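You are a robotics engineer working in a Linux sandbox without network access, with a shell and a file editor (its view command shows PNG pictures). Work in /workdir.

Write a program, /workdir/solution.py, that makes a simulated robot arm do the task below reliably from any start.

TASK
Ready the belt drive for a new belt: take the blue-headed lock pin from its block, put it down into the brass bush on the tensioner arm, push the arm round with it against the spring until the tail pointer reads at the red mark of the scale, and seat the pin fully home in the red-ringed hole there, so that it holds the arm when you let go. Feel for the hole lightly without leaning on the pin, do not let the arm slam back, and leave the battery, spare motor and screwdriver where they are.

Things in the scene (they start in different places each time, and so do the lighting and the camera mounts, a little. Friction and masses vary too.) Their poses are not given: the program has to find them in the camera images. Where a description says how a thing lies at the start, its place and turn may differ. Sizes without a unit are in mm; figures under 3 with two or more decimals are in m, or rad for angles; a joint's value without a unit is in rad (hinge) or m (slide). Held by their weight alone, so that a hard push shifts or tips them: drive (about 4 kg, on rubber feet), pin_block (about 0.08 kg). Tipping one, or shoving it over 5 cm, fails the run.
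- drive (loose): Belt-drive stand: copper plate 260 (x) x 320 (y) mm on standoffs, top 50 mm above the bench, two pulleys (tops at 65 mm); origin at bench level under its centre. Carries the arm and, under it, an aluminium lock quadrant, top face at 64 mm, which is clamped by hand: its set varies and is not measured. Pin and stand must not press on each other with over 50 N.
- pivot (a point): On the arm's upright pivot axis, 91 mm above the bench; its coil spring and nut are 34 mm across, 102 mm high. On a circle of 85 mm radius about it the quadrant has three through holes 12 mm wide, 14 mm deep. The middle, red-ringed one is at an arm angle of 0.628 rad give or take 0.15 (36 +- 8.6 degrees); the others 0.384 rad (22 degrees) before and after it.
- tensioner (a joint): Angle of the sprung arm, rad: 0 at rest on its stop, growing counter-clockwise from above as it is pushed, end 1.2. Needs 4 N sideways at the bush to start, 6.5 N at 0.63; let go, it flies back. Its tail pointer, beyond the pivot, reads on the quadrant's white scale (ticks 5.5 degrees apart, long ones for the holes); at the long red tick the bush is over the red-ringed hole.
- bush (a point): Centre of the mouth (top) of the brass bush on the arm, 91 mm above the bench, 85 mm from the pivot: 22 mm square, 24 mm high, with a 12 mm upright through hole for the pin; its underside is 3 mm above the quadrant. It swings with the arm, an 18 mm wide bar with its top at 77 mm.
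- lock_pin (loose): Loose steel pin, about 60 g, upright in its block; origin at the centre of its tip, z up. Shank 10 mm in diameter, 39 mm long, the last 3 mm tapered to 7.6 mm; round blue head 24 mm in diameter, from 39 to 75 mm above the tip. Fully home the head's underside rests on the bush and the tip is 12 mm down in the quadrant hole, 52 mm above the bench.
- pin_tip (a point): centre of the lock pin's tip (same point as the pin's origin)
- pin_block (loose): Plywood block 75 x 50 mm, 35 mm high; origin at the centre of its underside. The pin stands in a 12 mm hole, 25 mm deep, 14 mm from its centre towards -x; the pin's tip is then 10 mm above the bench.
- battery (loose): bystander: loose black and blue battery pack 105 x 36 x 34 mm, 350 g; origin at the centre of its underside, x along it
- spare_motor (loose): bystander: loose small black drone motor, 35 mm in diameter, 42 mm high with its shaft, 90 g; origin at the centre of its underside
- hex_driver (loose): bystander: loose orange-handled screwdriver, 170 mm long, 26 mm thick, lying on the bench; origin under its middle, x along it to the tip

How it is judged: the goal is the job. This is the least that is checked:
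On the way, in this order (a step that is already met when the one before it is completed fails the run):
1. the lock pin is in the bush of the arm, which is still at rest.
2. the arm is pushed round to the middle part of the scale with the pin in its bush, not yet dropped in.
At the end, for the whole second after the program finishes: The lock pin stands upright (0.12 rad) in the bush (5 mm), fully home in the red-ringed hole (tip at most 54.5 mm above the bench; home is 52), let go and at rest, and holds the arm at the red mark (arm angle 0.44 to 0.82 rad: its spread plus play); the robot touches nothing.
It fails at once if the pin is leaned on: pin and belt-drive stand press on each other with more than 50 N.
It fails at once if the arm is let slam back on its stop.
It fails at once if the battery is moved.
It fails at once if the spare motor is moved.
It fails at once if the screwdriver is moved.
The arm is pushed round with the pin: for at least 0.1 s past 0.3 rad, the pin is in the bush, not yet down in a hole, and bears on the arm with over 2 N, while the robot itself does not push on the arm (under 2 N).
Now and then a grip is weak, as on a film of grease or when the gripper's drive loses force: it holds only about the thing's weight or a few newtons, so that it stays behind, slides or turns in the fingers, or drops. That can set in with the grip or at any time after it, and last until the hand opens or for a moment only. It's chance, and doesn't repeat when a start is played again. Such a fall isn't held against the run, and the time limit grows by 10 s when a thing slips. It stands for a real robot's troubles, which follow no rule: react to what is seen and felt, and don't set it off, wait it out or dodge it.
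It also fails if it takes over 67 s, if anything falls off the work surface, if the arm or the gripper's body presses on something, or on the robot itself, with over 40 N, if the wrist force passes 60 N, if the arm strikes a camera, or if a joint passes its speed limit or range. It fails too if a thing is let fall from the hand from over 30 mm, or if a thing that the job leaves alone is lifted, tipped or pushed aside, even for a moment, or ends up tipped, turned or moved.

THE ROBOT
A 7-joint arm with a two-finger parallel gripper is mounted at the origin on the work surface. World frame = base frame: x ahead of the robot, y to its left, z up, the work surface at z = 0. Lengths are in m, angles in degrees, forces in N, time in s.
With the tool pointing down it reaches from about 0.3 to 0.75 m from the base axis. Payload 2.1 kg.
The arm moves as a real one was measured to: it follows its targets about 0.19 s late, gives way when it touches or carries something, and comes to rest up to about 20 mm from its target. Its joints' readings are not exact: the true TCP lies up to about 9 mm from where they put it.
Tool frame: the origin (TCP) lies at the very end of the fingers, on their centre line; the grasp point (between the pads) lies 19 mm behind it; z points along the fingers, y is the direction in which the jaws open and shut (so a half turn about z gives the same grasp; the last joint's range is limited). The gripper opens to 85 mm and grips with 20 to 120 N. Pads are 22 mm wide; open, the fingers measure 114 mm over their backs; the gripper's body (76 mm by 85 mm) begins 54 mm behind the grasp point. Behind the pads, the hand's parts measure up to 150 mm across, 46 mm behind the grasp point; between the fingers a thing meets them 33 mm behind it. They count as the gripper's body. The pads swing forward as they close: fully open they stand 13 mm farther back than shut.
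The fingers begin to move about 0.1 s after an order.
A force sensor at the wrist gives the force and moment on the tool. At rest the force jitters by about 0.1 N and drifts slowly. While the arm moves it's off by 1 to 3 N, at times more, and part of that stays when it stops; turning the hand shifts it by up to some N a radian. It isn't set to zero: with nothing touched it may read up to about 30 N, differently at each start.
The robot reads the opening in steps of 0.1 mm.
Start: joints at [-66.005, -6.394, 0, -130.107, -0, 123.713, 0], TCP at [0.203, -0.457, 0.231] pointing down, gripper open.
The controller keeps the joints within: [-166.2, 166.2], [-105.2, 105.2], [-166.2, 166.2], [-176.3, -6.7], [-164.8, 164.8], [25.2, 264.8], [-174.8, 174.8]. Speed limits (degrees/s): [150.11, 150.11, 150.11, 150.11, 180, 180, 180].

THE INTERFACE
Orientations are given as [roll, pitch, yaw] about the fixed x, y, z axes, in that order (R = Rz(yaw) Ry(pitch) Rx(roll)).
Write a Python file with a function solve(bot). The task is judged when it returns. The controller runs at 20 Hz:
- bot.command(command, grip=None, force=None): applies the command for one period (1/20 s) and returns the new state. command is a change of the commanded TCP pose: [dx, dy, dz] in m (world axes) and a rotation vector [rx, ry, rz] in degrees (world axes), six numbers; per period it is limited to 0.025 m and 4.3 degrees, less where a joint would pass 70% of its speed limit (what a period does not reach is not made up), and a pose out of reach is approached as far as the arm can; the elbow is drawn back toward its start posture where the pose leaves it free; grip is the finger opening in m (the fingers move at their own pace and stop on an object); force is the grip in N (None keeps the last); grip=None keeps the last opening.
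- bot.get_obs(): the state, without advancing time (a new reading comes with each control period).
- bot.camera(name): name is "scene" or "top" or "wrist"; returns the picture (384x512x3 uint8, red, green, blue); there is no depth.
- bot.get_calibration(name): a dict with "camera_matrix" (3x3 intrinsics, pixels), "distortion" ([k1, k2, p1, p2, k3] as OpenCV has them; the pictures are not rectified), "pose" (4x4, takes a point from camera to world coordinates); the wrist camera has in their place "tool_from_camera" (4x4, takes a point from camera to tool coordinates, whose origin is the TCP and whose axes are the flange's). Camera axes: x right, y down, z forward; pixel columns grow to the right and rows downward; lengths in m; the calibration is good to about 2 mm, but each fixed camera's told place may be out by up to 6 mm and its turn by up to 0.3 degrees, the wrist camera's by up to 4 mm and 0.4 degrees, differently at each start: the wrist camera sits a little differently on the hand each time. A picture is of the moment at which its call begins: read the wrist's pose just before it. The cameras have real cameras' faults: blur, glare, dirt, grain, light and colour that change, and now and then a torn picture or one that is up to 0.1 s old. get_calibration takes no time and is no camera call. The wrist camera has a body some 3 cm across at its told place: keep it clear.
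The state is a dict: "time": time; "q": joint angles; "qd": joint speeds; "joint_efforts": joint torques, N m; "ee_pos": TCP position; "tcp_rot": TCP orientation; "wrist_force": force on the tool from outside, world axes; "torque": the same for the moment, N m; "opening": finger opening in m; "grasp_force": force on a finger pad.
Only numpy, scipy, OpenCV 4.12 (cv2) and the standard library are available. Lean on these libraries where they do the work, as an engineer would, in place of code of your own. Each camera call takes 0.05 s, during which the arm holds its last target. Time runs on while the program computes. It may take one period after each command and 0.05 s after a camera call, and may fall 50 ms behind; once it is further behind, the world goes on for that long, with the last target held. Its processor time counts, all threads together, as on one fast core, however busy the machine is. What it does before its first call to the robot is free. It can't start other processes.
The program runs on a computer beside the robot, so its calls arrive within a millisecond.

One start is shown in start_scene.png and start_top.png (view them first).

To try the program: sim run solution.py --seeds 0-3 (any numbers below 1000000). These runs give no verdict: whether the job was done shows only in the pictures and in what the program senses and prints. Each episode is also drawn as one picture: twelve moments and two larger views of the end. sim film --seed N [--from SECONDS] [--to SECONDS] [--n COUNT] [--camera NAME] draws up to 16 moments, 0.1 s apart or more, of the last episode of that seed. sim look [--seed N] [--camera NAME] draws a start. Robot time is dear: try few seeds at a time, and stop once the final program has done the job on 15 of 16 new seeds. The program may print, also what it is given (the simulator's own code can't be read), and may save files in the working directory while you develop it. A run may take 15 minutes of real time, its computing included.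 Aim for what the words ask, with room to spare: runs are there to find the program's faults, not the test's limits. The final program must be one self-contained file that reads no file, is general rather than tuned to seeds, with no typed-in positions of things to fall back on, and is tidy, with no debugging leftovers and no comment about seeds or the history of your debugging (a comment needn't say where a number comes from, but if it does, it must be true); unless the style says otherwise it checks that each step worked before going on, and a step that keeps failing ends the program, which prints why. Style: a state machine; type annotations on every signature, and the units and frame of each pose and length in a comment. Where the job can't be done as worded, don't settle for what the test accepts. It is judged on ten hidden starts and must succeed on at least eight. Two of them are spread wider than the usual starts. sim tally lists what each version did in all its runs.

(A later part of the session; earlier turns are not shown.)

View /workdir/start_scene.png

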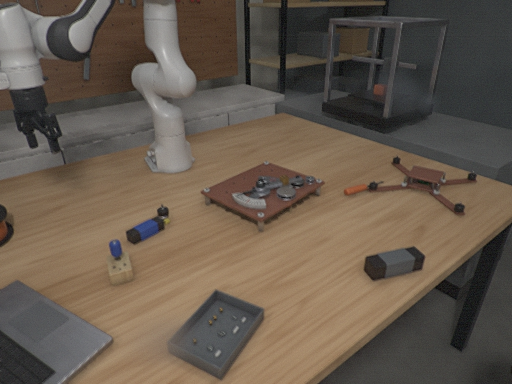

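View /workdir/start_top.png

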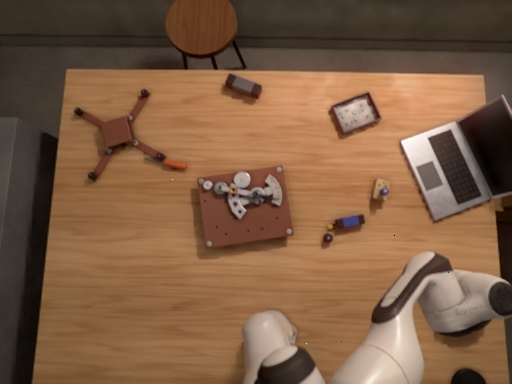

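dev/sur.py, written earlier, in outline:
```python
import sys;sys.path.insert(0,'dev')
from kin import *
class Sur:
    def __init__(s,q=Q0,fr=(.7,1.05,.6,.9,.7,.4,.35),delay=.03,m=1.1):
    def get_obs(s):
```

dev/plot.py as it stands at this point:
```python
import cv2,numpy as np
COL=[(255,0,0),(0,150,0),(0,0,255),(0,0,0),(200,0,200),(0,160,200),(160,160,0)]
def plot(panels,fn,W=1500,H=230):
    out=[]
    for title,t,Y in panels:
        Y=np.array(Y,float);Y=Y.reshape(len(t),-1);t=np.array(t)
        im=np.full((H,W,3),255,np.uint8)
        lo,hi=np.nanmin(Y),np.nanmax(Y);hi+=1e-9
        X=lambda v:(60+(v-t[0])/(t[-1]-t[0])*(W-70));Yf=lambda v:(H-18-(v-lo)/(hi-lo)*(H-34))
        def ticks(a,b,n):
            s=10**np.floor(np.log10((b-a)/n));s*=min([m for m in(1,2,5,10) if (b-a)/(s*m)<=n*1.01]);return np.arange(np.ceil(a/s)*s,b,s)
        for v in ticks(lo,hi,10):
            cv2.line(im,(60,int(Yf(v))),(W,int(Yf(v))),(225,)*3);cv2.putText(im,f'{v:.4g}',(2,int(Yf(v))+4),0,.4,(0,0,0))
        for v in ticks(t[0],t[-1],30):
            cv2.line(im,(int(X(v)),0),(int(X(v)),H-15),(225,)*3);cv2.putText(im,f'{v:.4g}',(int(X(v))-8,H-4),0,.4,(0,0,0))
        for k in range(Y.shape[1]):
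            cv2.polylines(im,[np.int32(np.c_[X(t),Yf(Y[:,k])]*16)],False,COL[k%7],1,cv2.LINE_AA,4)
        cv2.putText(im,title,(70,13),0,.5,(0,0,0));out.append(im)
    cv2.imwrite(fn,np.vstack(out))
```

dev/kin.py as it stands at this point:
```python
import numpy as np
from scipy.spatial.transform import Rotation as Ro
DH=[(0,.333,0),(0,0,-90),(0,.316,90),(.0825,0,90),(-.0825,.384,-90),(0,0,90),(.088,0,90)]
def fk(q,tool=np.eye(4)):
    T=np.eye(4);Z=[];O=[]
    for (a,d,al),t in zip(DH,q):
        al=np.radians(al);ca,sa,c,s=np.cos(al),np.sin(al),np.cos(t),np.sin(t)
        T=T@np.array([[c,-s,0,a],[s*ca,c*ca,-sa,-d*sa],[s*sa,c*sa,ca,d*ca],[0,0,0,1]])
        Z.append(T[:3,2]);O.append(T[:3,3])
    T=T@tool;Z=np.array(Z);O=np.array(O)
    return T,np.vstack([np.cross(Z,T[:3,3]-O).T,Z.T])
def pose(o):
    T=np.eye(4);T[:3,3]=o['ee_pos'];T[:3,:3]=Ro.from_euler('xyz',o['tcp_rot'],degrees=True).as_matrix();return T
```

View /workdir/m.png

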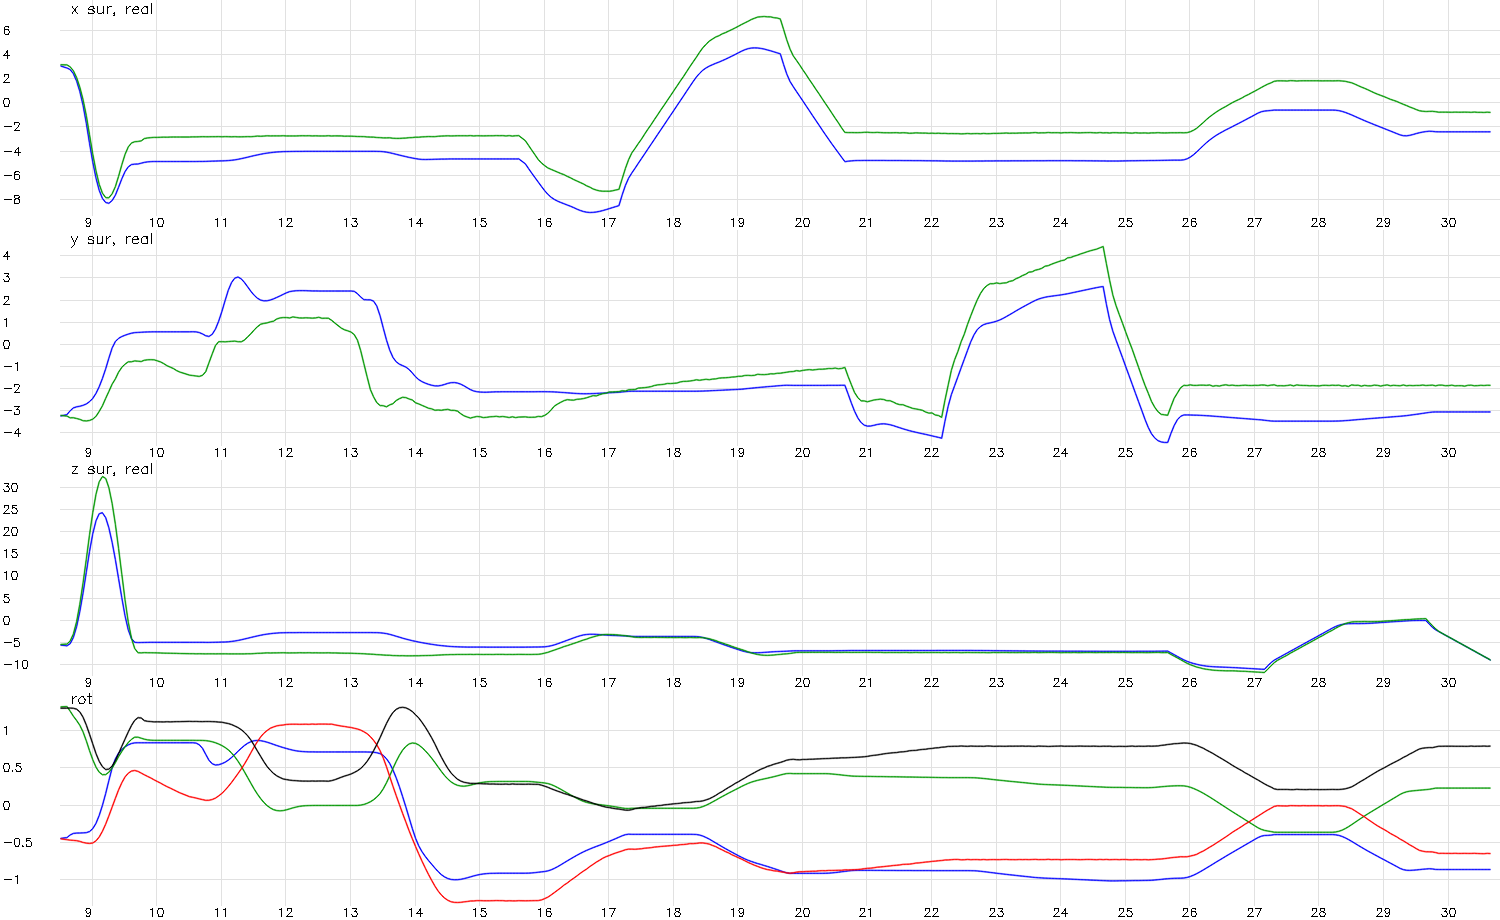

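```bash
cd /workdir; cat > dev/tune.py <<'E'
import os;os.environ['OMP_NUM_THREADS']='1';os.environ['OPENBLAS_NUM_THREADS']='1'
import sys;sys.path.insert(0,'dev')
from sur import *
from plot import *
FR=np.array([.7,1.05,.6,.9,.7,.4,.35])
def run(par,delay=.07,fs=1,q=np.radians([0,8,0,-112,0,120,-60]),show=False):
    kp,ki,cf,eps,lead,isat,tv,kd=par
    s=Sur(q,fr=FR*fs,delay=delay);o=s.get_obs();T=pose(o);cp=T[:3,3].copy();cR=Ro.from_matrix(T[:3,:3]);R0=cR;p0=cp.copy()
    refs=[]
    def seg(a,b,Tt,hold,lin=False):
        n=int(Tt*20)
        for i in range(1,n+1):
            u=i/n;u=u if lin else u*u*(3-2*u);refs.append((a+(b-a)*u,lin))
        for i in range(int(hold*20)):refs.append((b,i>10))
        return b
    a=seg(p0,p0+[.05,.1,-.1],1.2,1.2);a=seg(a,a+[0,0,-.03],1.5,.7,True);a=seg(a,a+[.003,-.002,0],.2,1.0);a=seg(a,a+[-.04,.01,0],2,.8,True);a=seg(a,a+[0,0,.02],1,.8,True)
    I=np.zeros(6);hist=[p0]*4;E=[];W=[]
    for p,w in refs:
        hist.append(p);T=pose(o);qq=np.radians(o['q']);_,J=fk(qq,TOOL);_,Jf=fk(qq,FL);Ji=np.linalg.pinv(J);K=Jf.T@KX@Jf+KQ
        v=np.r_[(hist[-1]-hist[-2])*20,0,0,0];pd=hist[-4];vd=np.r_[(hist[-3]-hist[-4])*20,0,0,0]
        e=np.r_[pd-T[:3,3],(R0*Ro.from_matrix(T[:3,:3]).inv()).as_rotvec()]
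        ev=vd-J@np.radians(o['qd'])
        lim=np.r_[[isat]*3,[isat*4]*3]
        I+=ki*.05*np.clip(e,-lim,lim)
        tau=cf*FR*np.tanh(Ji@(e+tv*v)/eps)
        u=kp*e+kd*ev+I+J@np.linalg.solve(K,tau)+lead*v
        np_=p+u[:3];nR=Ro.from_rotvec(u[3:])*R0
        o=s.command(np.r_[np_-cp,np.degrees((nR*cR.inv()).as_rotvec())]);cp=np_;cR=nR
        E.append(np.r_[e[:3]*1000,np.degrees(e[3:])]);W.append(w)
    E=np.array(E);W=np.array(W)
    if show:return E
    return np.sqrt((E[W]**2*[1,1,.5,1,1,.3]).sum(1).mean())+.1*np.sqrt((E[:,:3]**2).sum(1).mean())
def cost(x):
    p=np.exp(x);return (run(p,.06,.85)+run(p,.085,1.1,np.radians([-25,0,0,-125,0,125,20])))/2
if __name__=='__main__':
    from multiprocessing import Pool
    rng=np.random.default_rng(0);mu=np.log([.7,3,.6,.002,.03,.002,.3,.03]);sg=np.ones(8)*.6
    with Pool(4) as P:
        print('PI',P.map(cost,[np.log([kp,ki,1e-6,1,.03,.002,.3,.05]) for kp,ki in((1,4),(1.5,8),(2,10),(1,10))]))
        for g in range(10):
            X=mu+sg*rng.standard_normal((40,8));c=np.array(P.map(cost,X));b=X[np.argsort(c)[:8]];mu=b.mean(0);sg=.6*sg+.5*b.std(0);print(np.sort(c)[:3].round(3),np.exp(mu).round(4),flush=True)
    E=run(np.exp(mu),show=True);t=np.arange(len(E))*.05
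    plot([('pos',t,np.clip(E[:,:3],-4,4)),('rot',t,E[:,3:])],'m.png',H=350)
E
time python3 dev/tune.py
```

View /workdir/m.png

```text
PI [np.float64(2.326165919761504), np.float64(9.193647366945315), np.float64(773.5382853623631), np.float64(2.306756340764916)]
[0.702 0.913 1.044] [6.0480e-01 3.6988e+00 8.4630e-01 2.0000e-03 3.1900e-02 1.9000e-03
 3.5930e-01 4.5500e-02]
[0.783 0.799 0.839] [5.6930e-01 3.0371e+00 9.5560e-01 2.0000e-03 5.9000e-02 1.7000e-03
 3.7550e-01 4.3900e-02]
[0.721 0.756 0.851] [5.2350e-01 2.9179e+00 9.4190e-01 1.3000e-03 6.6000e-02 2.1000e-03
 3.3160e-01 5.3700e-02]
[0.654 0.758 0.771] [4.4890e-01 3.0763e+00 9.7920e-01 1.1000e-03 6.5800e-02 2.5000e-03
 3.1340e-01 5.5900e-02]
[0.697 0.699 0.722] [4.2760e-01 3.4101e+00 9.1230e-01 9.0000e-04 6.8500e-02 2.5000e-03
 3.2620e-01 6.2600e-02]
[0.745 0.746 0.766] [3.4220e-01 2.8159e+00 1.0333e+00 1.2000e-03 7.3200e-02 2.3000e-03
 2.9620e-01 4.6100e-02]
[0.61  0.674 0.705] [4.0670e-01 3.2576e+00 1.0086e+00 1.3000e-03 5.9900e-02 2.0000e-03
 3.5420e-01 5.5400e-02]
[0.677 0.727 0.767] [4.8110e-01 3.4664e+00 9.5820e-01 1.2000e-03 6.3600e-02 2.3000e-03
 3.8950e-01 4.3700e-02]
[0.605 0.694 0.706] [5.8860e-01 3.1853e+00 9.7540e-01 9.0000e-04 5.7600e-02 3.5000e-03
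 2.3890e-01 4.8500e-02]
[0.616 0.668 0.681] [5.2800e-01 2.9945e+00 1.0180e+00 8.0000e-04 5.5200e-02 4.7000e-03
 2.9760e-01 7.6400e-02]

real	3m37.274s
user	12m28.005s
sys	0m0.209s
```

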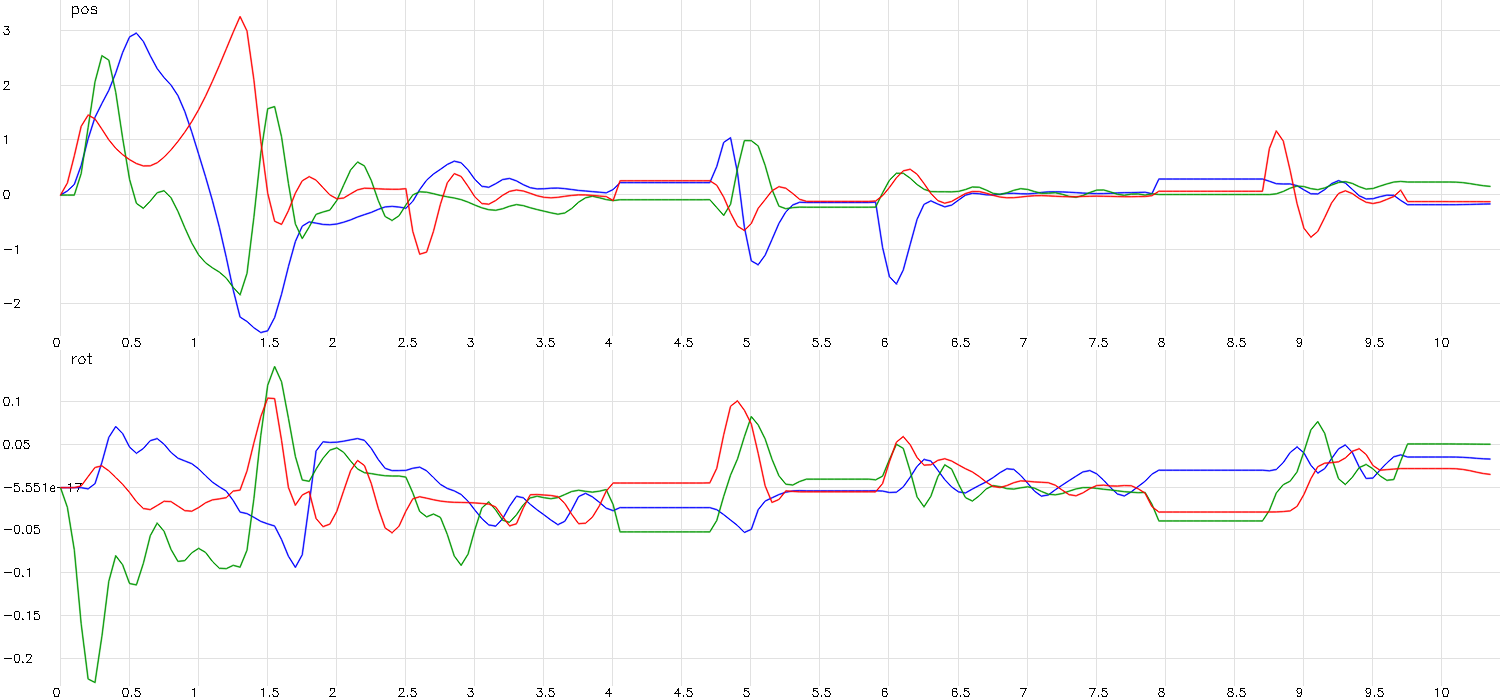

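```bash
cd /workdir; cat > dev/a4.py <<'E'
import sys;sys.path.insert(0,'dev')
from kin import *
import pickle,cv2,time
c,log,pics=pickle.load(open('data/e1.pkl','rb'))
z=lambda im,u,v:cv2.resize(im[v-35:v+35,u-35:u+35,::-1],None,fx=8,fy=8,interpolation=cv2.INTER_CUBIC)
cv2.imwrite('m.png',np.hstack([z(pics[2][2],250,187),z(pics[3][2],246,220),z(pics[7][2],252,225)]))
C=c['top']
def plan(im,lo,hi,res,z):
    X,Y=np.meshgrid(np.arange(lo[0],hi[0],res),np.arange(lo[1],hi[1],res));P=np.stack([X,Y,0*X+z],-1)
    T=C['pose'];Pc=(P-T[:3,3])@T[:3,:3];uv=cv2.projectPoints(Pc.reshape(-1,3),np.zeros(3),np.zeros(3),C['camera_matrix'],C['distortion'])[0].reshape(*X.shape,2).astype('f4')
    return cv2.remap(im,uv,None,cv2.INTER_LINEAR)
out=[];o2=[]
for s in range(24):
    im=cv2.imread(f'data/look/top_{s}.png')[...,::-1].astype('f4')
    p=plan(cv2.GaussianBlur(im,(0,0),.8),(.2,-.6),(.85,.4),.004,.06);L=np.log(p+12);r,g,b=L[...,0],L[...,1],L[...,2]
    f1=r-2*g+b;f2=b-r;f3=b-(r+g)/2
    n=lambda f:np.clip(100+300*(f-np.median(f)),0,255)
    out.append(n(f1).T);o2.append(np.clip(200*(f3-np.median(f3)),0,255).T)
cv2.imwrite('m2.png',np.vstack([np.hstack(out[k:k+6]) for k in range(0,24,6)]+[np.hstack(o2[k:k+6]) for k in range(0,24,6)]))
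E
python3 dev/a4.py
```

View /workdir/m.png

View /workdir/m2.png

```text
[ WARN:0@1.073] global loadsave.cpp:1063 imwrite_ Unsupported depth image for selected encoder is fallbacked to CV_8U.
```

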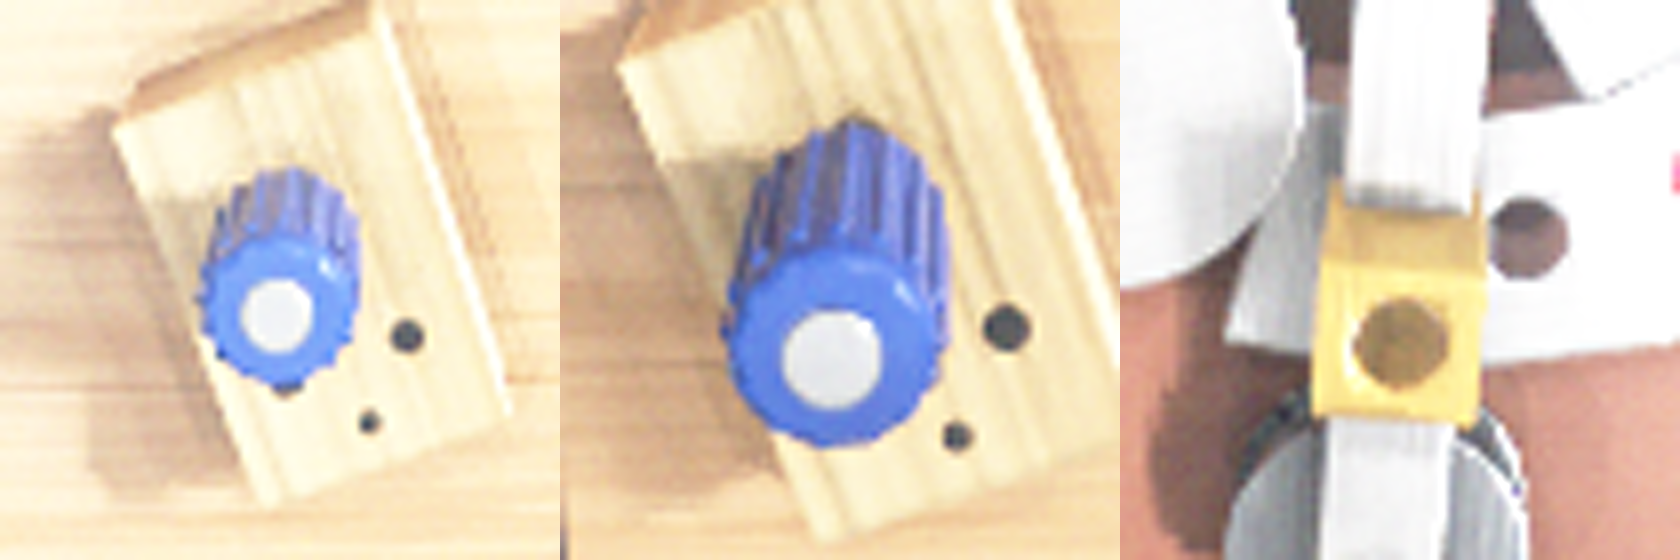

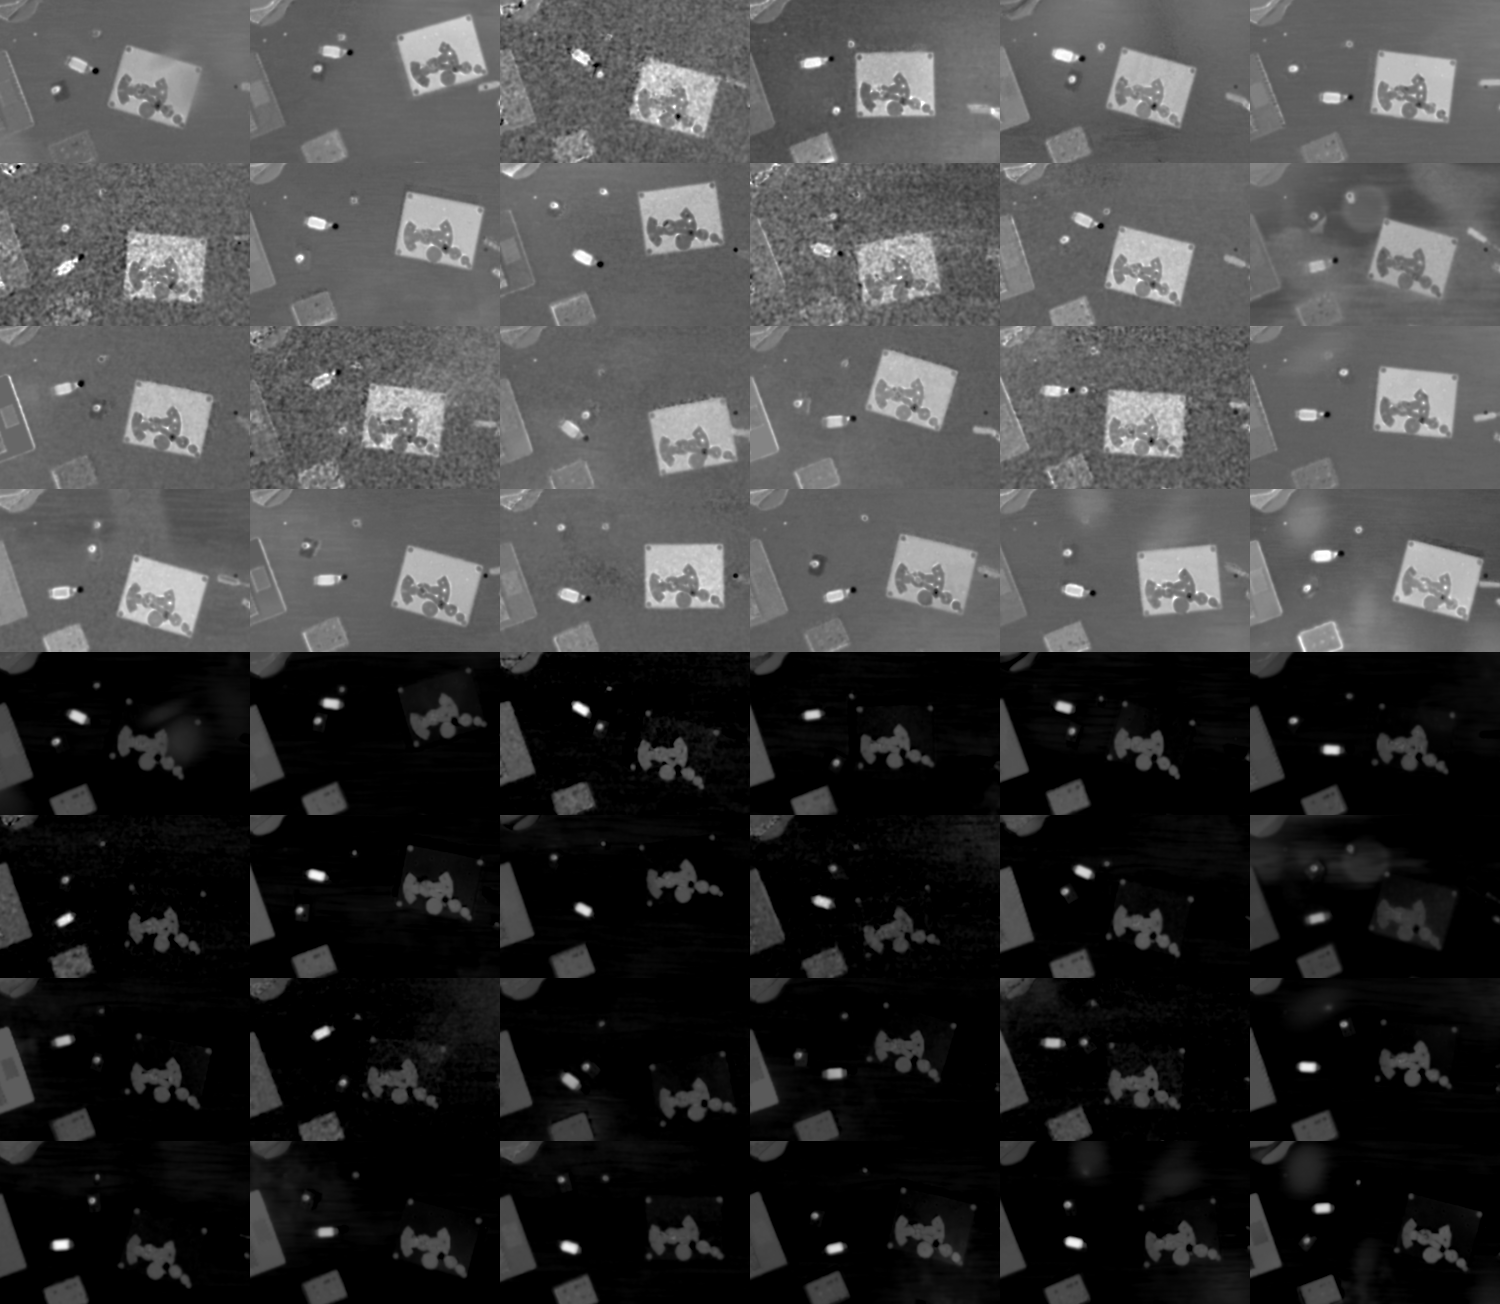

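```bash
cd /workdir; cat > dev/p_head.py <<'E'
"""Lock the belt drive's tensioner arm at its red mark with the lock pin.

Units: m, rad, s and N unless a comment says otherwise; pixels are (column, row).
Frames:
  world  the robot's base frame, as the joint readings give it; z up
  tool   origin at the TCP, z along the fingers, y along the jaws' travel
  plate  origin under the centre of the drive's copper plate, axes along its edges
A "height" is measured from the bench; a "z" is a world coordinate. The two differ
by the few millimetres of the arm's reading error, which the wrist camera measures.
"""
from __future__ import annotations

from collections import deque
from dataclasses import dataclass
from enum import Enum, auto
from typing import Any, Callable

import cv2
import numpy as np
from scipy.optimize import least_squares
from scipy.spatial.transform import Rotation

Array = np.ndarray
cv2.setNumThreads(1)

DT = 0.05                        # s, control period
UP = np.array([0.0, 0.0, 1.0])   # world

# The drive: heights above the bench and lengths in m, angles in rad.
PLATE_HALF = (0.130, 0.160)      # plate frame
PLATE_HEIGHT = 0.050
PIVOT_ON_PLATE = (0.030, -0.050)  # plate frame
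REST_ON_PLATE = 1.22             # direction of the arm on its stop, plate frame
ARM_RADIUS = 0.085               # pivot to bush, and pivot to the holes
TICK_RADIUS = 0.082              # pivot to the middle of the red tick
RED_ANGLE = 0.628                # nominal arm angle of the red-ringed hole
HOLE_PITCH = 0.384
QUADRANT_HEIGHT = 0.064
BUSH_HEIGHT = 0.091
HOME_HEIGHT = 0.052              # the pin's tip when fully home

# The pin: lengths in m.
PIN_LENGTH = 0.075
SHANK_LENGTH = 0.039
HEAD_RADIUS = 0.012
CAP_RADIUS = 0.0053              # the pale disc in the middle of the head's top
BLOCK_TIP_HEIGHT = 0.010         # the pin's tip when it stands in its block


class Failure(Exception):
    """A step keeps failing; the message says why."""


def heading(angle: float) -> Array:
    """Horizontal unit vector at `angle` (rad) from world x."""
    return np.array([np.cos(angle), np.sin(angle), 0.0])


def wrap(angle: float) -> float:
    """`angle` (rad) brought into -pi..pi."""
    return float((angle + np.pi) % (2 * np.pi) - np.pi)


def at_z(point: Array, z: float) -> Array:
    """`point` (m, world) moved vertically to `z`."""
    return np.array([point[0], point[1], z])


def pointing_down(yaw: float) -> Rotation:
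    """World-from-tool rotation with the fingers down and tool x at `yaw` (rad)."""
    return Rotation.from_euler("xyz", [np.pi, 0.0, yaw])


E
cat > dev/p_arm.py <<'E'
# ---------------------------------------------------------------- the robot arm

# Modified Denavit-Hartenberg rows: a (m), d (m), alpha (degrees).
LINKS = ((0, 0.333, 0), (0, 0, -90), (0, 0.316, 90), (0.0825, 0, 90),
         (-0.0825, 0.384, -90), (0, 0, 90), (0.088, 0, 90))
FLANGE_OFFSET = 0.107            # m, along the last joint's axis
TCP_OFFSET = 0.2804              # m, along the last joint's axis
START_JOINTS = np.radians([-66.005, -6.394, 0, -130.107, 0, 123.713, 0])
JOINT_STEP = 0.6 * DT * np.radians([150, 150, 150, 150, 180, 180, 180])  # rad per period
# The arm behaves as springs at the flange and in the joints, with dry joint friction.
FLANGE_STIFFNESS = np.diag([400.0, 400, 400, 15, 15, 15])         # N/m, N m/rad
JOINT_STIFFNESS = np.diag([40.0, 30, 50, 25, 35, 25, 10])         # N m/rad
JOINT_FRICTION = 0.9 * np.array([0.7, 1.05, 0.6, 0.9, 0.7, 0.4, 0.35])  # N m


def chain(q: Array) -> tuple[Array, Array, Array]:
    """Last link's pose (4x4) and the joints' axes and origins (m), world; `q` in rad."""
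    pose, axes, origins = np.eye(4), [], []
    for (a, d, alpha), angle in zip(LINKS, q):
        ca, sa = np.cos(np.radians(alpha)), np.sin(np.radians(alpha))
        c, s = np.cos(angle), np.sin(angle)
        pose = pose @ np.array([[c, -s, 0, a], [s * ca, c * ca, -sa, -d * sa],
                                [s * sa, c * sa, ca, d * ca], [0, 0, 0, 1]])
        axes.append(pose[:3, 2])
        origins.append(pose[:3, 3])
    return pose, np.array(axes), np.array(origins)


def jacobians(q: Array, offsets: tuple[float, ...]) -> list[Array]:
    """World Jacobians (6x7) of points `offsets` (m) along the last joint's axis."""
    pose, axes, origins = chain(q)
    return [np.vstack([np.cross(axes, pose[:3, 3] + offset * pose[:3, 2] - origins).T, axes.T])
            for offset in offsets]


def twist(pos: Array, rot: Rotation, from_pos: Array, from_rot: Rotation) -> Array:
    """Shift (m) and rotation vector (rad), world axes, from one pose to another."""
    return np.r_[pos - from_pos, (rot * from_rot.inv()).as_rotvec()]


class Arm:
    """Servo loop that makes the soft, sticky arm follow TCP goals to about a millimetre."""

    def __init__(self, bot: Any) -> None:
        self.bot = bot
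        self.obs: dict[str, Any] = bot.get_obs()
        start = chain(START_JOINTS)[0]
        self.sent_pos = start[:3, 3] + TCP_OFFSET * start[:3, 2]   # m, world: commanded TCP
        self.sent_rot = Rotation.from_matrix(start[:3, :3])
        self.goal_pos, self.goal_rot = self.sent_pos.copy(), self.sent_rot  # m, world
        self.goals = deque([(self.goal_pos, self.goal_rot)] * 4, maxlen=4)  # spans the lag
        self.integral = np.zeros(6)                  # m and rad, world axes
        self.force_zero = np.array(self.obs["wrist_force"])   # N, world
        self.forces = deque([self.force_zero], maxlen=6)
        self.grip: float | None = None               # m, ordered opening
        self.grip_force: float | None = None         # N

    @property
    def time(self) -> float:
        return float(self.obs["time"])

    @property
    def pos(self) -> Array:
        """TCP position (m, world)."""
        return np.array(self.obs["ee_pos"])

    @property
    def rot(self) -> Rotation:
        """World-from-tool rotation."""
        return Rotation.from_euler("xyz", self.obs["tcp_rot"], degrees=True)

    @property
    def force(self) -> Array:
        """Force on the tool (N, world) since the last tare, lightly smoothed."""
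        return np.mean(list(self.forces)[-2:], axis=0) - self.force_zero

    @property
    def opening(self) -> float:
        """Finger opening (m)."""
        return float(self.obs["opening"])

    def tare(self) -> None:
        """Take the last readings as zero force; nothing may be touched."""
        self.force_zero = np.mean(self.forces, axis=0)

    def step(self, pos: Array, rot: Rotation, push: Array | None = None,
             soft: tuple[Array, ...] = ()) -> None:
        """Servo for one period towards the TCP goal `pos` (m, world), `rot`.

        `push` is a force (N, world) that the held pin's shank is expected to exert.
        Along the orthogonal unit vectors `soft` (world) the arm stays springy.
        """
        self.goal_pos, self.goal_rot = np.array(pos), rot
        self.goals.append((self.goal_pos, rot))
        flange, tcp, shank = jacobians(np.radians(self.obs["q"]),
                                       (FLANGE_OFFSET, TCP_OFFSET, TCP_OFFSET + 0.03))
        inverse = np.linalg.pinv(tcp)
        error = twist(*self.goals[0], self.pos, self.rot)
        speed = twist(*self.goals[3], *self.goals[2]) / DT
        speed_error = twist(*self.goals[1], *self.goals[0]) / DT - tcp @ np.radians(self.obs["qd"])

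        bound = np.repeat([0.003, 0.012], 3)
        gathered = np.clip(error, -bound, bound)
        for axis in soft:
            gathered[:3] -= axis * (axis @ gathered[:3])
        self.integral = np.clip(self.integral + 3.0 * DT * gathered, -10 * bound, 10 * bound)

        torque = JOINT_FRICTION * np.tanh(inverse @ (error + 0.3 * speed) / 0.0013)
        if push is not None:
            torque += shank[:3].T @ push
        stiffness = flange.T @ FLANGE_STIFFNESS @ flange + JOINT_STIFFNESS
        offset = (0.45 * error + 0.05 * speed_error + 0.06 * speed + self.integral
                  + tcp @ np.linalg.solve(stiffness, torque))

        change = twist(pos + offset[:3], Rotation.from_rotvec(offset[3:]) * rot,
                       self.sent_pos, self.sent_rot)
        # Stay inside the controller's limits, so that the commanded pose stays known.
        change /= max(1.0, np.linalg.norm(change[:3]) / 0.024,
                      np.linalg.norm(change[3:]) / np.radians(4.2),
                      np.max(np.abs(inverse @ change) / JOINT_STEP))
        self.sent_pos = self.sent_pos + change[:3]
        self.sent_rot = Rotation.from_rotvec(change[3:]) * self.sent_rot
        self.obs = self.bot.command(np.r_[change[:3], np.degrees(change[3:])],
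                                    grip=self.grip, force=self.grip_force)
        self.forces.append(np.array(self.obs["wrist_force"]))

    def hold(self, duration: float) -> None:
        """Keep the present goal for `duration` (s)."""
        for _ in range(round(duration / DT)):
            self.step(self.goal_pos, self.goal_rot)

    def move(self, pos: Array, rot: Rotation, speed: float = 0.30,
             stop: Callable[[], bool] | None = None) -> bool:
        """Move straight to `pos` (m, world) at up to `speed` (m/s); False if `stop` fired."""
        from_pos, from_rot = self.goal_pos, self.goal_rot
        way = twist(pos, rot, from_pos, from_rot)
        length, turn = np.linalg.norm(way[:3]), np.linalg.norm(way[3:])
        duration = max(1.5 * length / speed, 1.5 * turn / np.radians(65),
                       np.sqrt(6 * length / 0.8), DT)
        count = int(np.ceil(duration / DT))
        for u in np.arange(1, count + 1) / count:
            part = u * u * (3 - 2 * u) * way
            self.step(from_pos + part[:3], Rotation.from_rotvec(part[3:]) * from_rot)
            if stop is not None and stop():
                return False
        return True

    def settle(self, tolerance: float = 0.001) -> bool:
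        """Wait until the TCP rests within `tolerance` (m) of its goal; False if it does not."""
        recent = deque([self.pos], maxlen=4)
        for _ in range(30):
            self.hold(DT)
            recent.append(self.pos)
            if (len(recent) == 4 and np.linalg.norm(self.pos - self.goal_pos) < tolerance
                    and np.linalg.norm(np.ptp(recent, axis=0)) < 0.4 * tolerance):
                return True
        return False


E
cat > dev/p_vis.py <<'E'
# ---------------------------------------------------------------------- vision

@dataclass
class View:
    """An undistorted picture and where it was taken."""
    image: Array        # float32, red, green, blue
    matrix: Array       # 3x3 intrinsics, pixels
    tool: Array         # 4x4 world-from-tool (m); identity for a fixed camera
    mount: Array        # 4x4 tool-from-camera (m)

    def project(self, points: Array) -> Array:
        """Pixels of `points` (m, world)."""
        pose = self.tool @ self.mount
        rays = (points - pose[:3, 3]) @ pose[:3, :3] @ self.matrix.T
        return rays[..., :2] / rays[..., 2:]

    def on_level(self, pixel: Array, z: float) -> Array:
        """The point (m, world) at level `z` (m, world) that `pixel` shows."""
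        pose = self.tool @ self.mount
        ray = pose[:3, :3] @ np.linalg.solve(self.matrix, np.r_[pixel, 1.0])
        return pose[:3, 3] + ray * (z - pose[2, 3]) / ray[2]

    def plan(self, centre: Array, angle: float, half: float, cell: float) -> Array:
        """The level square round `centre` (m, world) as seen from straight above.

        It reaches `half` (m) each way in cells of `cell` (m); its columns grow
        along the direction `angle` (rad, world) and its rows to the left of that.
        """
        n = round(half / cell)
        corners = np.array([[-n, -n], [n, -n], [n, n], [-n, n]], np.float32)
        axes = cell * np.array([heading(angle), heading(angle + np.pi / 2)])
        pixels = self.project(centre + corners @ axes).astype(np.float32)
        return cv2.warpPerspective(self.image, cv2.getPerspectiveTransform(pixels, corners + n),
                                   (2 * n + 1, 2 * n + 1), borderMode=cv2.BORDER_REPLICATE)


def grid(half: float, cell: float) -> tuple[Array, Array]:
    """Coordinates (m) from the centre, along and across, of the cells of a plan."""
    line = np.arange(-round(half / cell), round(half / cell) + 1) * cell
    return tuple(np.meshgrid(line, line))


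def mix(image: Array, red: float, green: float, blue: float) -> Array:
    """One channel made as a weighted sum of the three colours."""
    return image @ np.array([red, green, blue], np.float32)


def correlate(picture: Array, template: Array, mask: Array | None = None) -> Array:
    """Normalised correlation of the slightly blurred `template` at each place in `picture`."""
    template = cv2.GaussianBlur(template.astype(np.float32), (0, 0), 1.0)
    mask = None if mask is None else mask.astype(np.uint8)
    scores = cv2.matchTemplate(picture, template, cv2.TM_CCOEFF_NORMED, mask=mask)
    return np.where(np.abs(scores) <= 1.001, scores, 0.0)


def peak(scores: Array, centre: Array, angle: float, cell: float) -> tuple[Array, float]:
    """Place (m, world) and value of the highest of `scores`, laid out like `View.plan`."""
    row, col = np.unravel_index(np.argmax(scores), scores.shape)
    place = np.array([col, row]) - (np.array(scores.shape[::-1]) - 1) / 2
    for axis, (line, i) in enumerate(((scores[row], col), (scores[:, col], row))):
        if 0 < i < len(line) - 1:
            bend = line[i - 1] - 2 * line[i] + line[i + 1]
            place[axis] += 0.5 * (line[i - 1] - line[i + 1]) / min(bend, -1e-9)
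    point = centre + cell * (place[0] * heading(angle) + place[1] * heading(angle + np.pi / 2))
    return point, float(scores[row, col])


def find_plate(top: View) -> tuple[Array, float, float]:
    """The plate's centre (m, world), its yaw (rad, world) and the score of the match."""
    cell, centre = 0.005, np.array([0.5, 0.0, PLATE_HEIGHT])   # covers the arm's reach
    plan = np.log(cv2.GaussianBlur(top.plan(centre, 0.0, 0.65, cell), (0, 0), 0.8) + 12)
    copper = mix(plan, 1, -2, 1)
    x, y = grid(0.23, cell)
    u, v = x - PIVOT_ON_PLATE[0], y - PIVOT_ON_PLATE[1]
    radius, turn = np.hypot(u, v), np.arctan2(v, u) - REST_ON_PLATE
    along, across = radius * np.cos(turn), radius * np.sin(turn)
    metal = ((radius < 0.03) | ((along > 0) & (along < 0.2) & (np.abs(across) < 0.018))
             | ((np.abs(radius - ARM_RADIUS) < 0.017) & (np.abs(np.cos(turn - RED_ANGLE)) > 0.82)))
    upright = ((np.abs(x) < PLATE_HALF[0]) & (np.abs(y) < PLATE_HALF[1])) * (1 - 0.7 * metal)
    middle = (len(x) - 1) / 2

    def match(yaw: float) -> tuple[Array, float, float]:
        turning = cv2.getRotationMatrix2D((middle, middle), -np.degrees(yaw), 1.0)
        point, score = peak(correlate(copper, cv2.warpAffine(upright, turning, x.shape)),
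                            centre, 0.0, cell)
        return point, wrap(yaw), score

    rough = max(map(match, np.radians(np.arange(0, 180, 10))), key=lambda m: m[2])[1]
    rough = max(match(rough), match(rough + np.pi), key=lambda m: m[2])[1]
    return max(map(match, rough + np.radians(np.arange(-6, 7))), key=lambda m: m[2])


def blue_spots(top: View, count: int) -> list[Array]:
    """The `count` likeliest places (m, world) of a lone blue spot the size of the pin's head."""
    cell, centre = 0.003, np.array([0.5, 0.0, 0.07])            # covers the arm's reach
    plan = np.log(top.plan(centre, 0.0, 0.65, cell) + 25)
    blue = cv2.GaussianBlur(mix(plan, -0.3, -0.7, 1), (0, 0), 0.006 / cell)
    radius = np.hypot(*grid(0.027, cell))
    scores = blue - cv2.dilate(blue, (np.abs(radius - 0.025) < cell / 2).astype(np.uint8))
    x, y = grid(0.65, cell)
    reach = np.hypot(x + centre[0], y + centre[1])
    scores[(reach < 0.28) | (reach > 0.8) | (x + centre[0] < 0.1)] = -9
    spots = []
    for _ in range(count):
        spots.append(peak(scores, centre, 0.0, cell)[0])
        scores[np.hypot(x + centre[0] - spots[-1][0], y + centre[1] - spots[-1][1]) < 0.04] = -9
    return spots


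def find_ring(view: View, near: Array, reach: float) -> tuple[Array, float]:
    """Centre (m, world) of the red ring within `reach` (m) of `near`, and its score."""
    cell, half = 0.0005, 0.013
    radius = np.hypot(*grid(half, cell))
    red = mix(view.plan(near, 0.0, reach + half, cell), 1, -0.7, -0.3)
    scores = correlate(red, np.abs(radius - 0.0085) < 0.0009, (radius > 0.0062) & (radius < half))
    return peak(scores, near, 0.0, cell)


def find_tick(view: View, near: Array, angle: float, reach: float) -> tuple[Array, float]:
    """Middle (m, world) of the red tick, which runs along `angle` (rad), and its score."""
    cell, half = 0.0005, 0.012
    along, across = grid(half, cell)
    red = mix(view.plan(near, angle, reach + half, cell), 1, -0.7, -0.3)
    scores = correlate(red, (np.abs(along) < 0.0095) & (np.abs(across) < 0.0011),
                       np.abs(across) < 0.007)
    return peak(scores, near, angle, cell)


def find_bush(view: View, near: Array, angle: float, reach: float) -> tuple[Array, float]:
    """Mouth (m, world) of the bush on an arm that points along `angle` (rad), and its score."""
    cell, half = 0.0004, 0.0092
    radius = np.hypot(*grid(half, cell))
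    bright = mix(view.plan(near, angle, reach + half, cell), 0.6, 0.4, 0)
    return peak(correlate(bright, radius > 0.006), near, angle, cell)


def find_cap(view: View, near: Array, reach: float) -> tuple[Array, float]:
    """Centre (m, world) of the top of the pin's head, at the level of `near`, and its score."""
    cell, half = 0.001, 0.016
    radius = np.hypot(*grid(half, cell))
    blue = mix(view.plan(near, 0.0, reach + half, cell), -0.7, -0.3, 1)
    rough, score = peak(correlate(blue, (radius < HEAD_RADIUS) - 0.6 * (radius < CAP_RADIUS)),
                        near, 0.0, cell)
    cell, half = 0.0004, 0.0092
    radius = np.hypot(*grid(half, cell))
    pale = mix(view.plan(rough, 0.0, 0.005 + half, cell), 1, 0.3, -0.5)
    cap, fine_score = peak(correlate(pale, radius < CAP_RADIUS, radius < half), rough, 0.0, cell)
    return cap, min(score, fine_score)


class Cameras:
    """Takes pictures; keeps the calibrations."""

    def __init__(self, arm: Arm) -> None:
        self.arm = arm
        self.calibration = {name: arm.bot.get_calibration(name) for name in ("top", "wrist")}
        self.mount = np.array(self.calibration["wrist"]["tool_from_camera"])   # 4x4, m

    def look(self, name: str = "wrist", frames: int = 3) -> View:
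        """The median of `frames` (1 or 3) pictures, which removes grain and torn frames."""
        bot, calibration = self.arm.bot, self.calibration[name]
        images, states = [], []
        for _ in range(frames):
            states.append(bot.get_obs())
            images.append(bot.camera(name))
        self.arm.obs = bot.get_obs()
        image = np.maximum(np.minimum(images[0], images[-1]),
                           np.minimum(np.maximum(images[0], images[-1]), images[frames // 2]))
        matrix = np.array(calibration["camera_matrix"])
        if np.any(calibration["distortion"]):
            image = cv2.undistort(image, matrix, np.array(calibration["distortion"]))
        tool = np.eye(4)
        if name != "wrist":
            return View(image.astype(np.float32), matrix, tool, np.array(calibration["pose"]))
        state = states[frames // 2]
        tool[:3, 3] = state["ee_pos"]
        tool[:3, :3] = Rotation.from_euler("xyz", state["tcp_rot"], degrees=True).as_matrix()
        return View(image.astype(np.float32), matrix, tool, self.mount)


E
cat dev/p_head.py dev/p_arm.py dev/p_vis.py > dev/lib.py
cat > dev/t1.py <<'E'
import sys;sys.path.insert(0,'dev')
from lib import *
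from kin import pose
import pickle,time
np.set_printoptions(precision=4,suppress=True,linewidth=170)
c,log,pics=pickle.load(open('data/e1.pkl','rb'));C=c['top'];out=[]
for s in range(24):
    im=cv2.undistort(cv2.imread(f'data/look/top_{s}.png'),C['camera_matrix'],C['distortion'])
    v=View(im[...,::-1].astype('f4'),C['camera_matrix'],np.eye(4),C['pose'])
    t=time.time();p,yaw,sc=find_plate(v);t1=time.time();sp=blue_spots(v,3);print(s,p,round(np.degrees(yaw)),round(sc,2),sp[0],round(t1-t,3),round(time.time()-t1,3))
    piv=p+.03*heading(yaw)-.05*heading(yaw+np.pi/2);piv[2]=.08
    cv2.line(im,tuple(np.int32(v.project(piv))),tuple(np.int32(v.project(piv+.085*heading(yaw+1.22)))),(0,255,0))
    for k,q in enumerate(sp):cv2.circle(im,tuple(np.int32(v.project(q))),9,[(0,255,0),(0,255,255),(0,0,255)][k])
    out.append(im[90:290,170:430])
cv2.imwrite('m.png',np.vstack([np.hstack(out[k:k+6]) for k in range(0,24,6)]))
for i in range(2,9):
    v=View(pics[i][2].astype('f4'),c['wrist']['camera_matrix'],pose(pics[i][1]),c['wrist']['tool_from_camera'])
    if i<4:print(find_cap(v,np.array([.54,-.36,.085]),.12));continue
    r=find_ring(v,np.array([.57,.03,.064]),.035);k=find_tick(v,np.array([.565,-.13,.064]),1.54,.035)
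    print(r,k,np.linalg.norm(r[0]-k[0]),find_bush(v,np.array([.615,.02,.091]),.95,.01))
E
python3 dev/t1.py
```

View /workdir/m.png

```text
0 [0.5431 0.019  0.05  ] -6 0.8 [ 0.5543 -0.3743  0.07  ] 0.145 0.026
1 [0.4185 0.1687 0.05  ] 16 0.89 [ 0.4721 -0.3267  0.07  ] 0.083 0.021
2 [0.5913 0.0973 0.05  ] -15 0.91 [ 0.4947 -0.1999  0.07  ] 0.115 0.033
3 [ 0.5383 -0.0179  0.05  ] 1 0.89 [ 0.6379 -0.2541  0.07  ] 0.089 0.023
4 [0.552  0.0025 0.05  ] -16 0.92 [ 0.513 -0.311  0.07 ] 0.086 0.021
5 [0.5466 0.0535 0.05  ] -6 0.92 [ 0.4723 -0.4231  0.07  ] 0.086 0.022
6 [0.6187 0.0603 0.05  ] -5 0.89 [ 0.457  -0.3359  0.07  ] 0.087 0.021
7 [0.47   0.1574 0.05  ] -6 0.9 [ 0.5777 -0.3983  0.07  ] 0.09 0.023
8 [0.4201 0.1242 0.05  ] 7 0.89 [ 0.3678 -0.3814  0.07  ] 0.09 0.023
9 [ 0.6243 -0.0084  0.05  ] 10 0.88 [ 0.4117 -0.2666  0.07  ] 0.102 0.04
10 [ 0.6129 -0.0011  0.05  ] -15 0.93 [ 0.5024 -0.3368  0.07  ] 0.146 0.037
11 [0.5833 0.0513 0.05  ] -6 0.81 [ 0.4111 -0.3416  0.07  ] 0.136 0.037
12 [0.571  0.0708 0.05  ] -6 0.89 [ 0.5239 -0.2112  0.07  ] 0.149 0.029
13 [0.5755 0.0153 0.05  ] -6 0.87 [ 0.6135 -0.2274  0.07  ] 0.091 0.022
14 [0.6409 0.1717 0.05  ] 10 0.92 [ 0.5509 -0.254   0.07  ] 0.091 0.023
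15 [0.4557 0.0458 0.05  ] -17 0.95 [ 0.506  -0.4021  0.07  ] 0.123 0.031
16 [ 0.5918 -0.0215  0.05  ] -5 0.93 [ 0.4539 -0.2621  0.07  ] 0.088 0.021
17 [0.5049 0.0632 0.05  ] -6 0.93 [ 0.3832 -0.2229  0.07  ] 0.088 0.022
18 [0.6291 0.0503 0.05  ] -17 0.95 [ 0.4359 -0.2295  0.07  ] 0.093 0.022
19 [0.5868 0.1482 0.05  ] -6 0.85 [ 0.4238 -0.3742  0.07  ] 0.088 0.022
20 [0.5481 0.138  0.05  ] 0 0.93 [ 0.352  -0.3516  0.07  ] 0.085 0.021
21 [0.5373 0.1257 0.05  ] -6 0.85 [ 0.4959 -0.3372  0.07  ] 0.088 0.022
22 [0.5652 0.1184 0.05  ] 5 0.91 [ 0.452  -0.3268  0.07  ] 0.092 0.021
23 [0.5643 0.1523 0.05  ] -15 0.92 [ 0.595 -0.37   0.07 ] 0.088 0.022
(array([ 0.5528, -0.3844,  0.085 ]), 0.8263750672340393)
(array([ 0.554 , -0.3823,  0.085 ]), 0.7952896952629089)
(array([0.5677, 0.0356, 0.064 ]), 0.900576114654541) (array([ 0.5616, -0.1292,  0.064 ]), 0.9553859233856201) 0.16498528299455356 (array([0.6136, 0.0199, 0.091 ]), 0.9290663003921509)
(array([0.5673, 0.0382, 0.064 ]), 0.9088893532752991) (array([ 0.5617, -0.1272,  0.064 ]), 0.9434701800346375) 0.16547997103123846 (array([0.6136, 0.0224, 0.091 ]), 0.9640048742294312)
(array([0.5673, 0.0382, 0.064 ]), 0.9102382659912109) (array([ 0.5617, -0.1272,  0.064 ]), 0.9509175419807434) 0.16554317549133682 (array([0.6136, 0.0224, 0.091 ]), 0.9620389342308044)
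(array([0.5648, 0.0408, 0.064 ]), 0.9043909907341003) (array([ 0.5584, -0.1238,  0.064 ]), 0.9520890116691589) 0.16472257566095821 (array([0.6113, 0.025 , 0.091 ]), 0.9743472337722778)
(array([0.5669, 0.0351, 0.064 ]), 0.9457497596740723) (array([ 0.5456, -0.0967,  0.064 ]), 0.6278684735298157) 0.1334919208278046 (array([0.6134, 0.0197, 0.091 ]), 0.9450331926345825)
```

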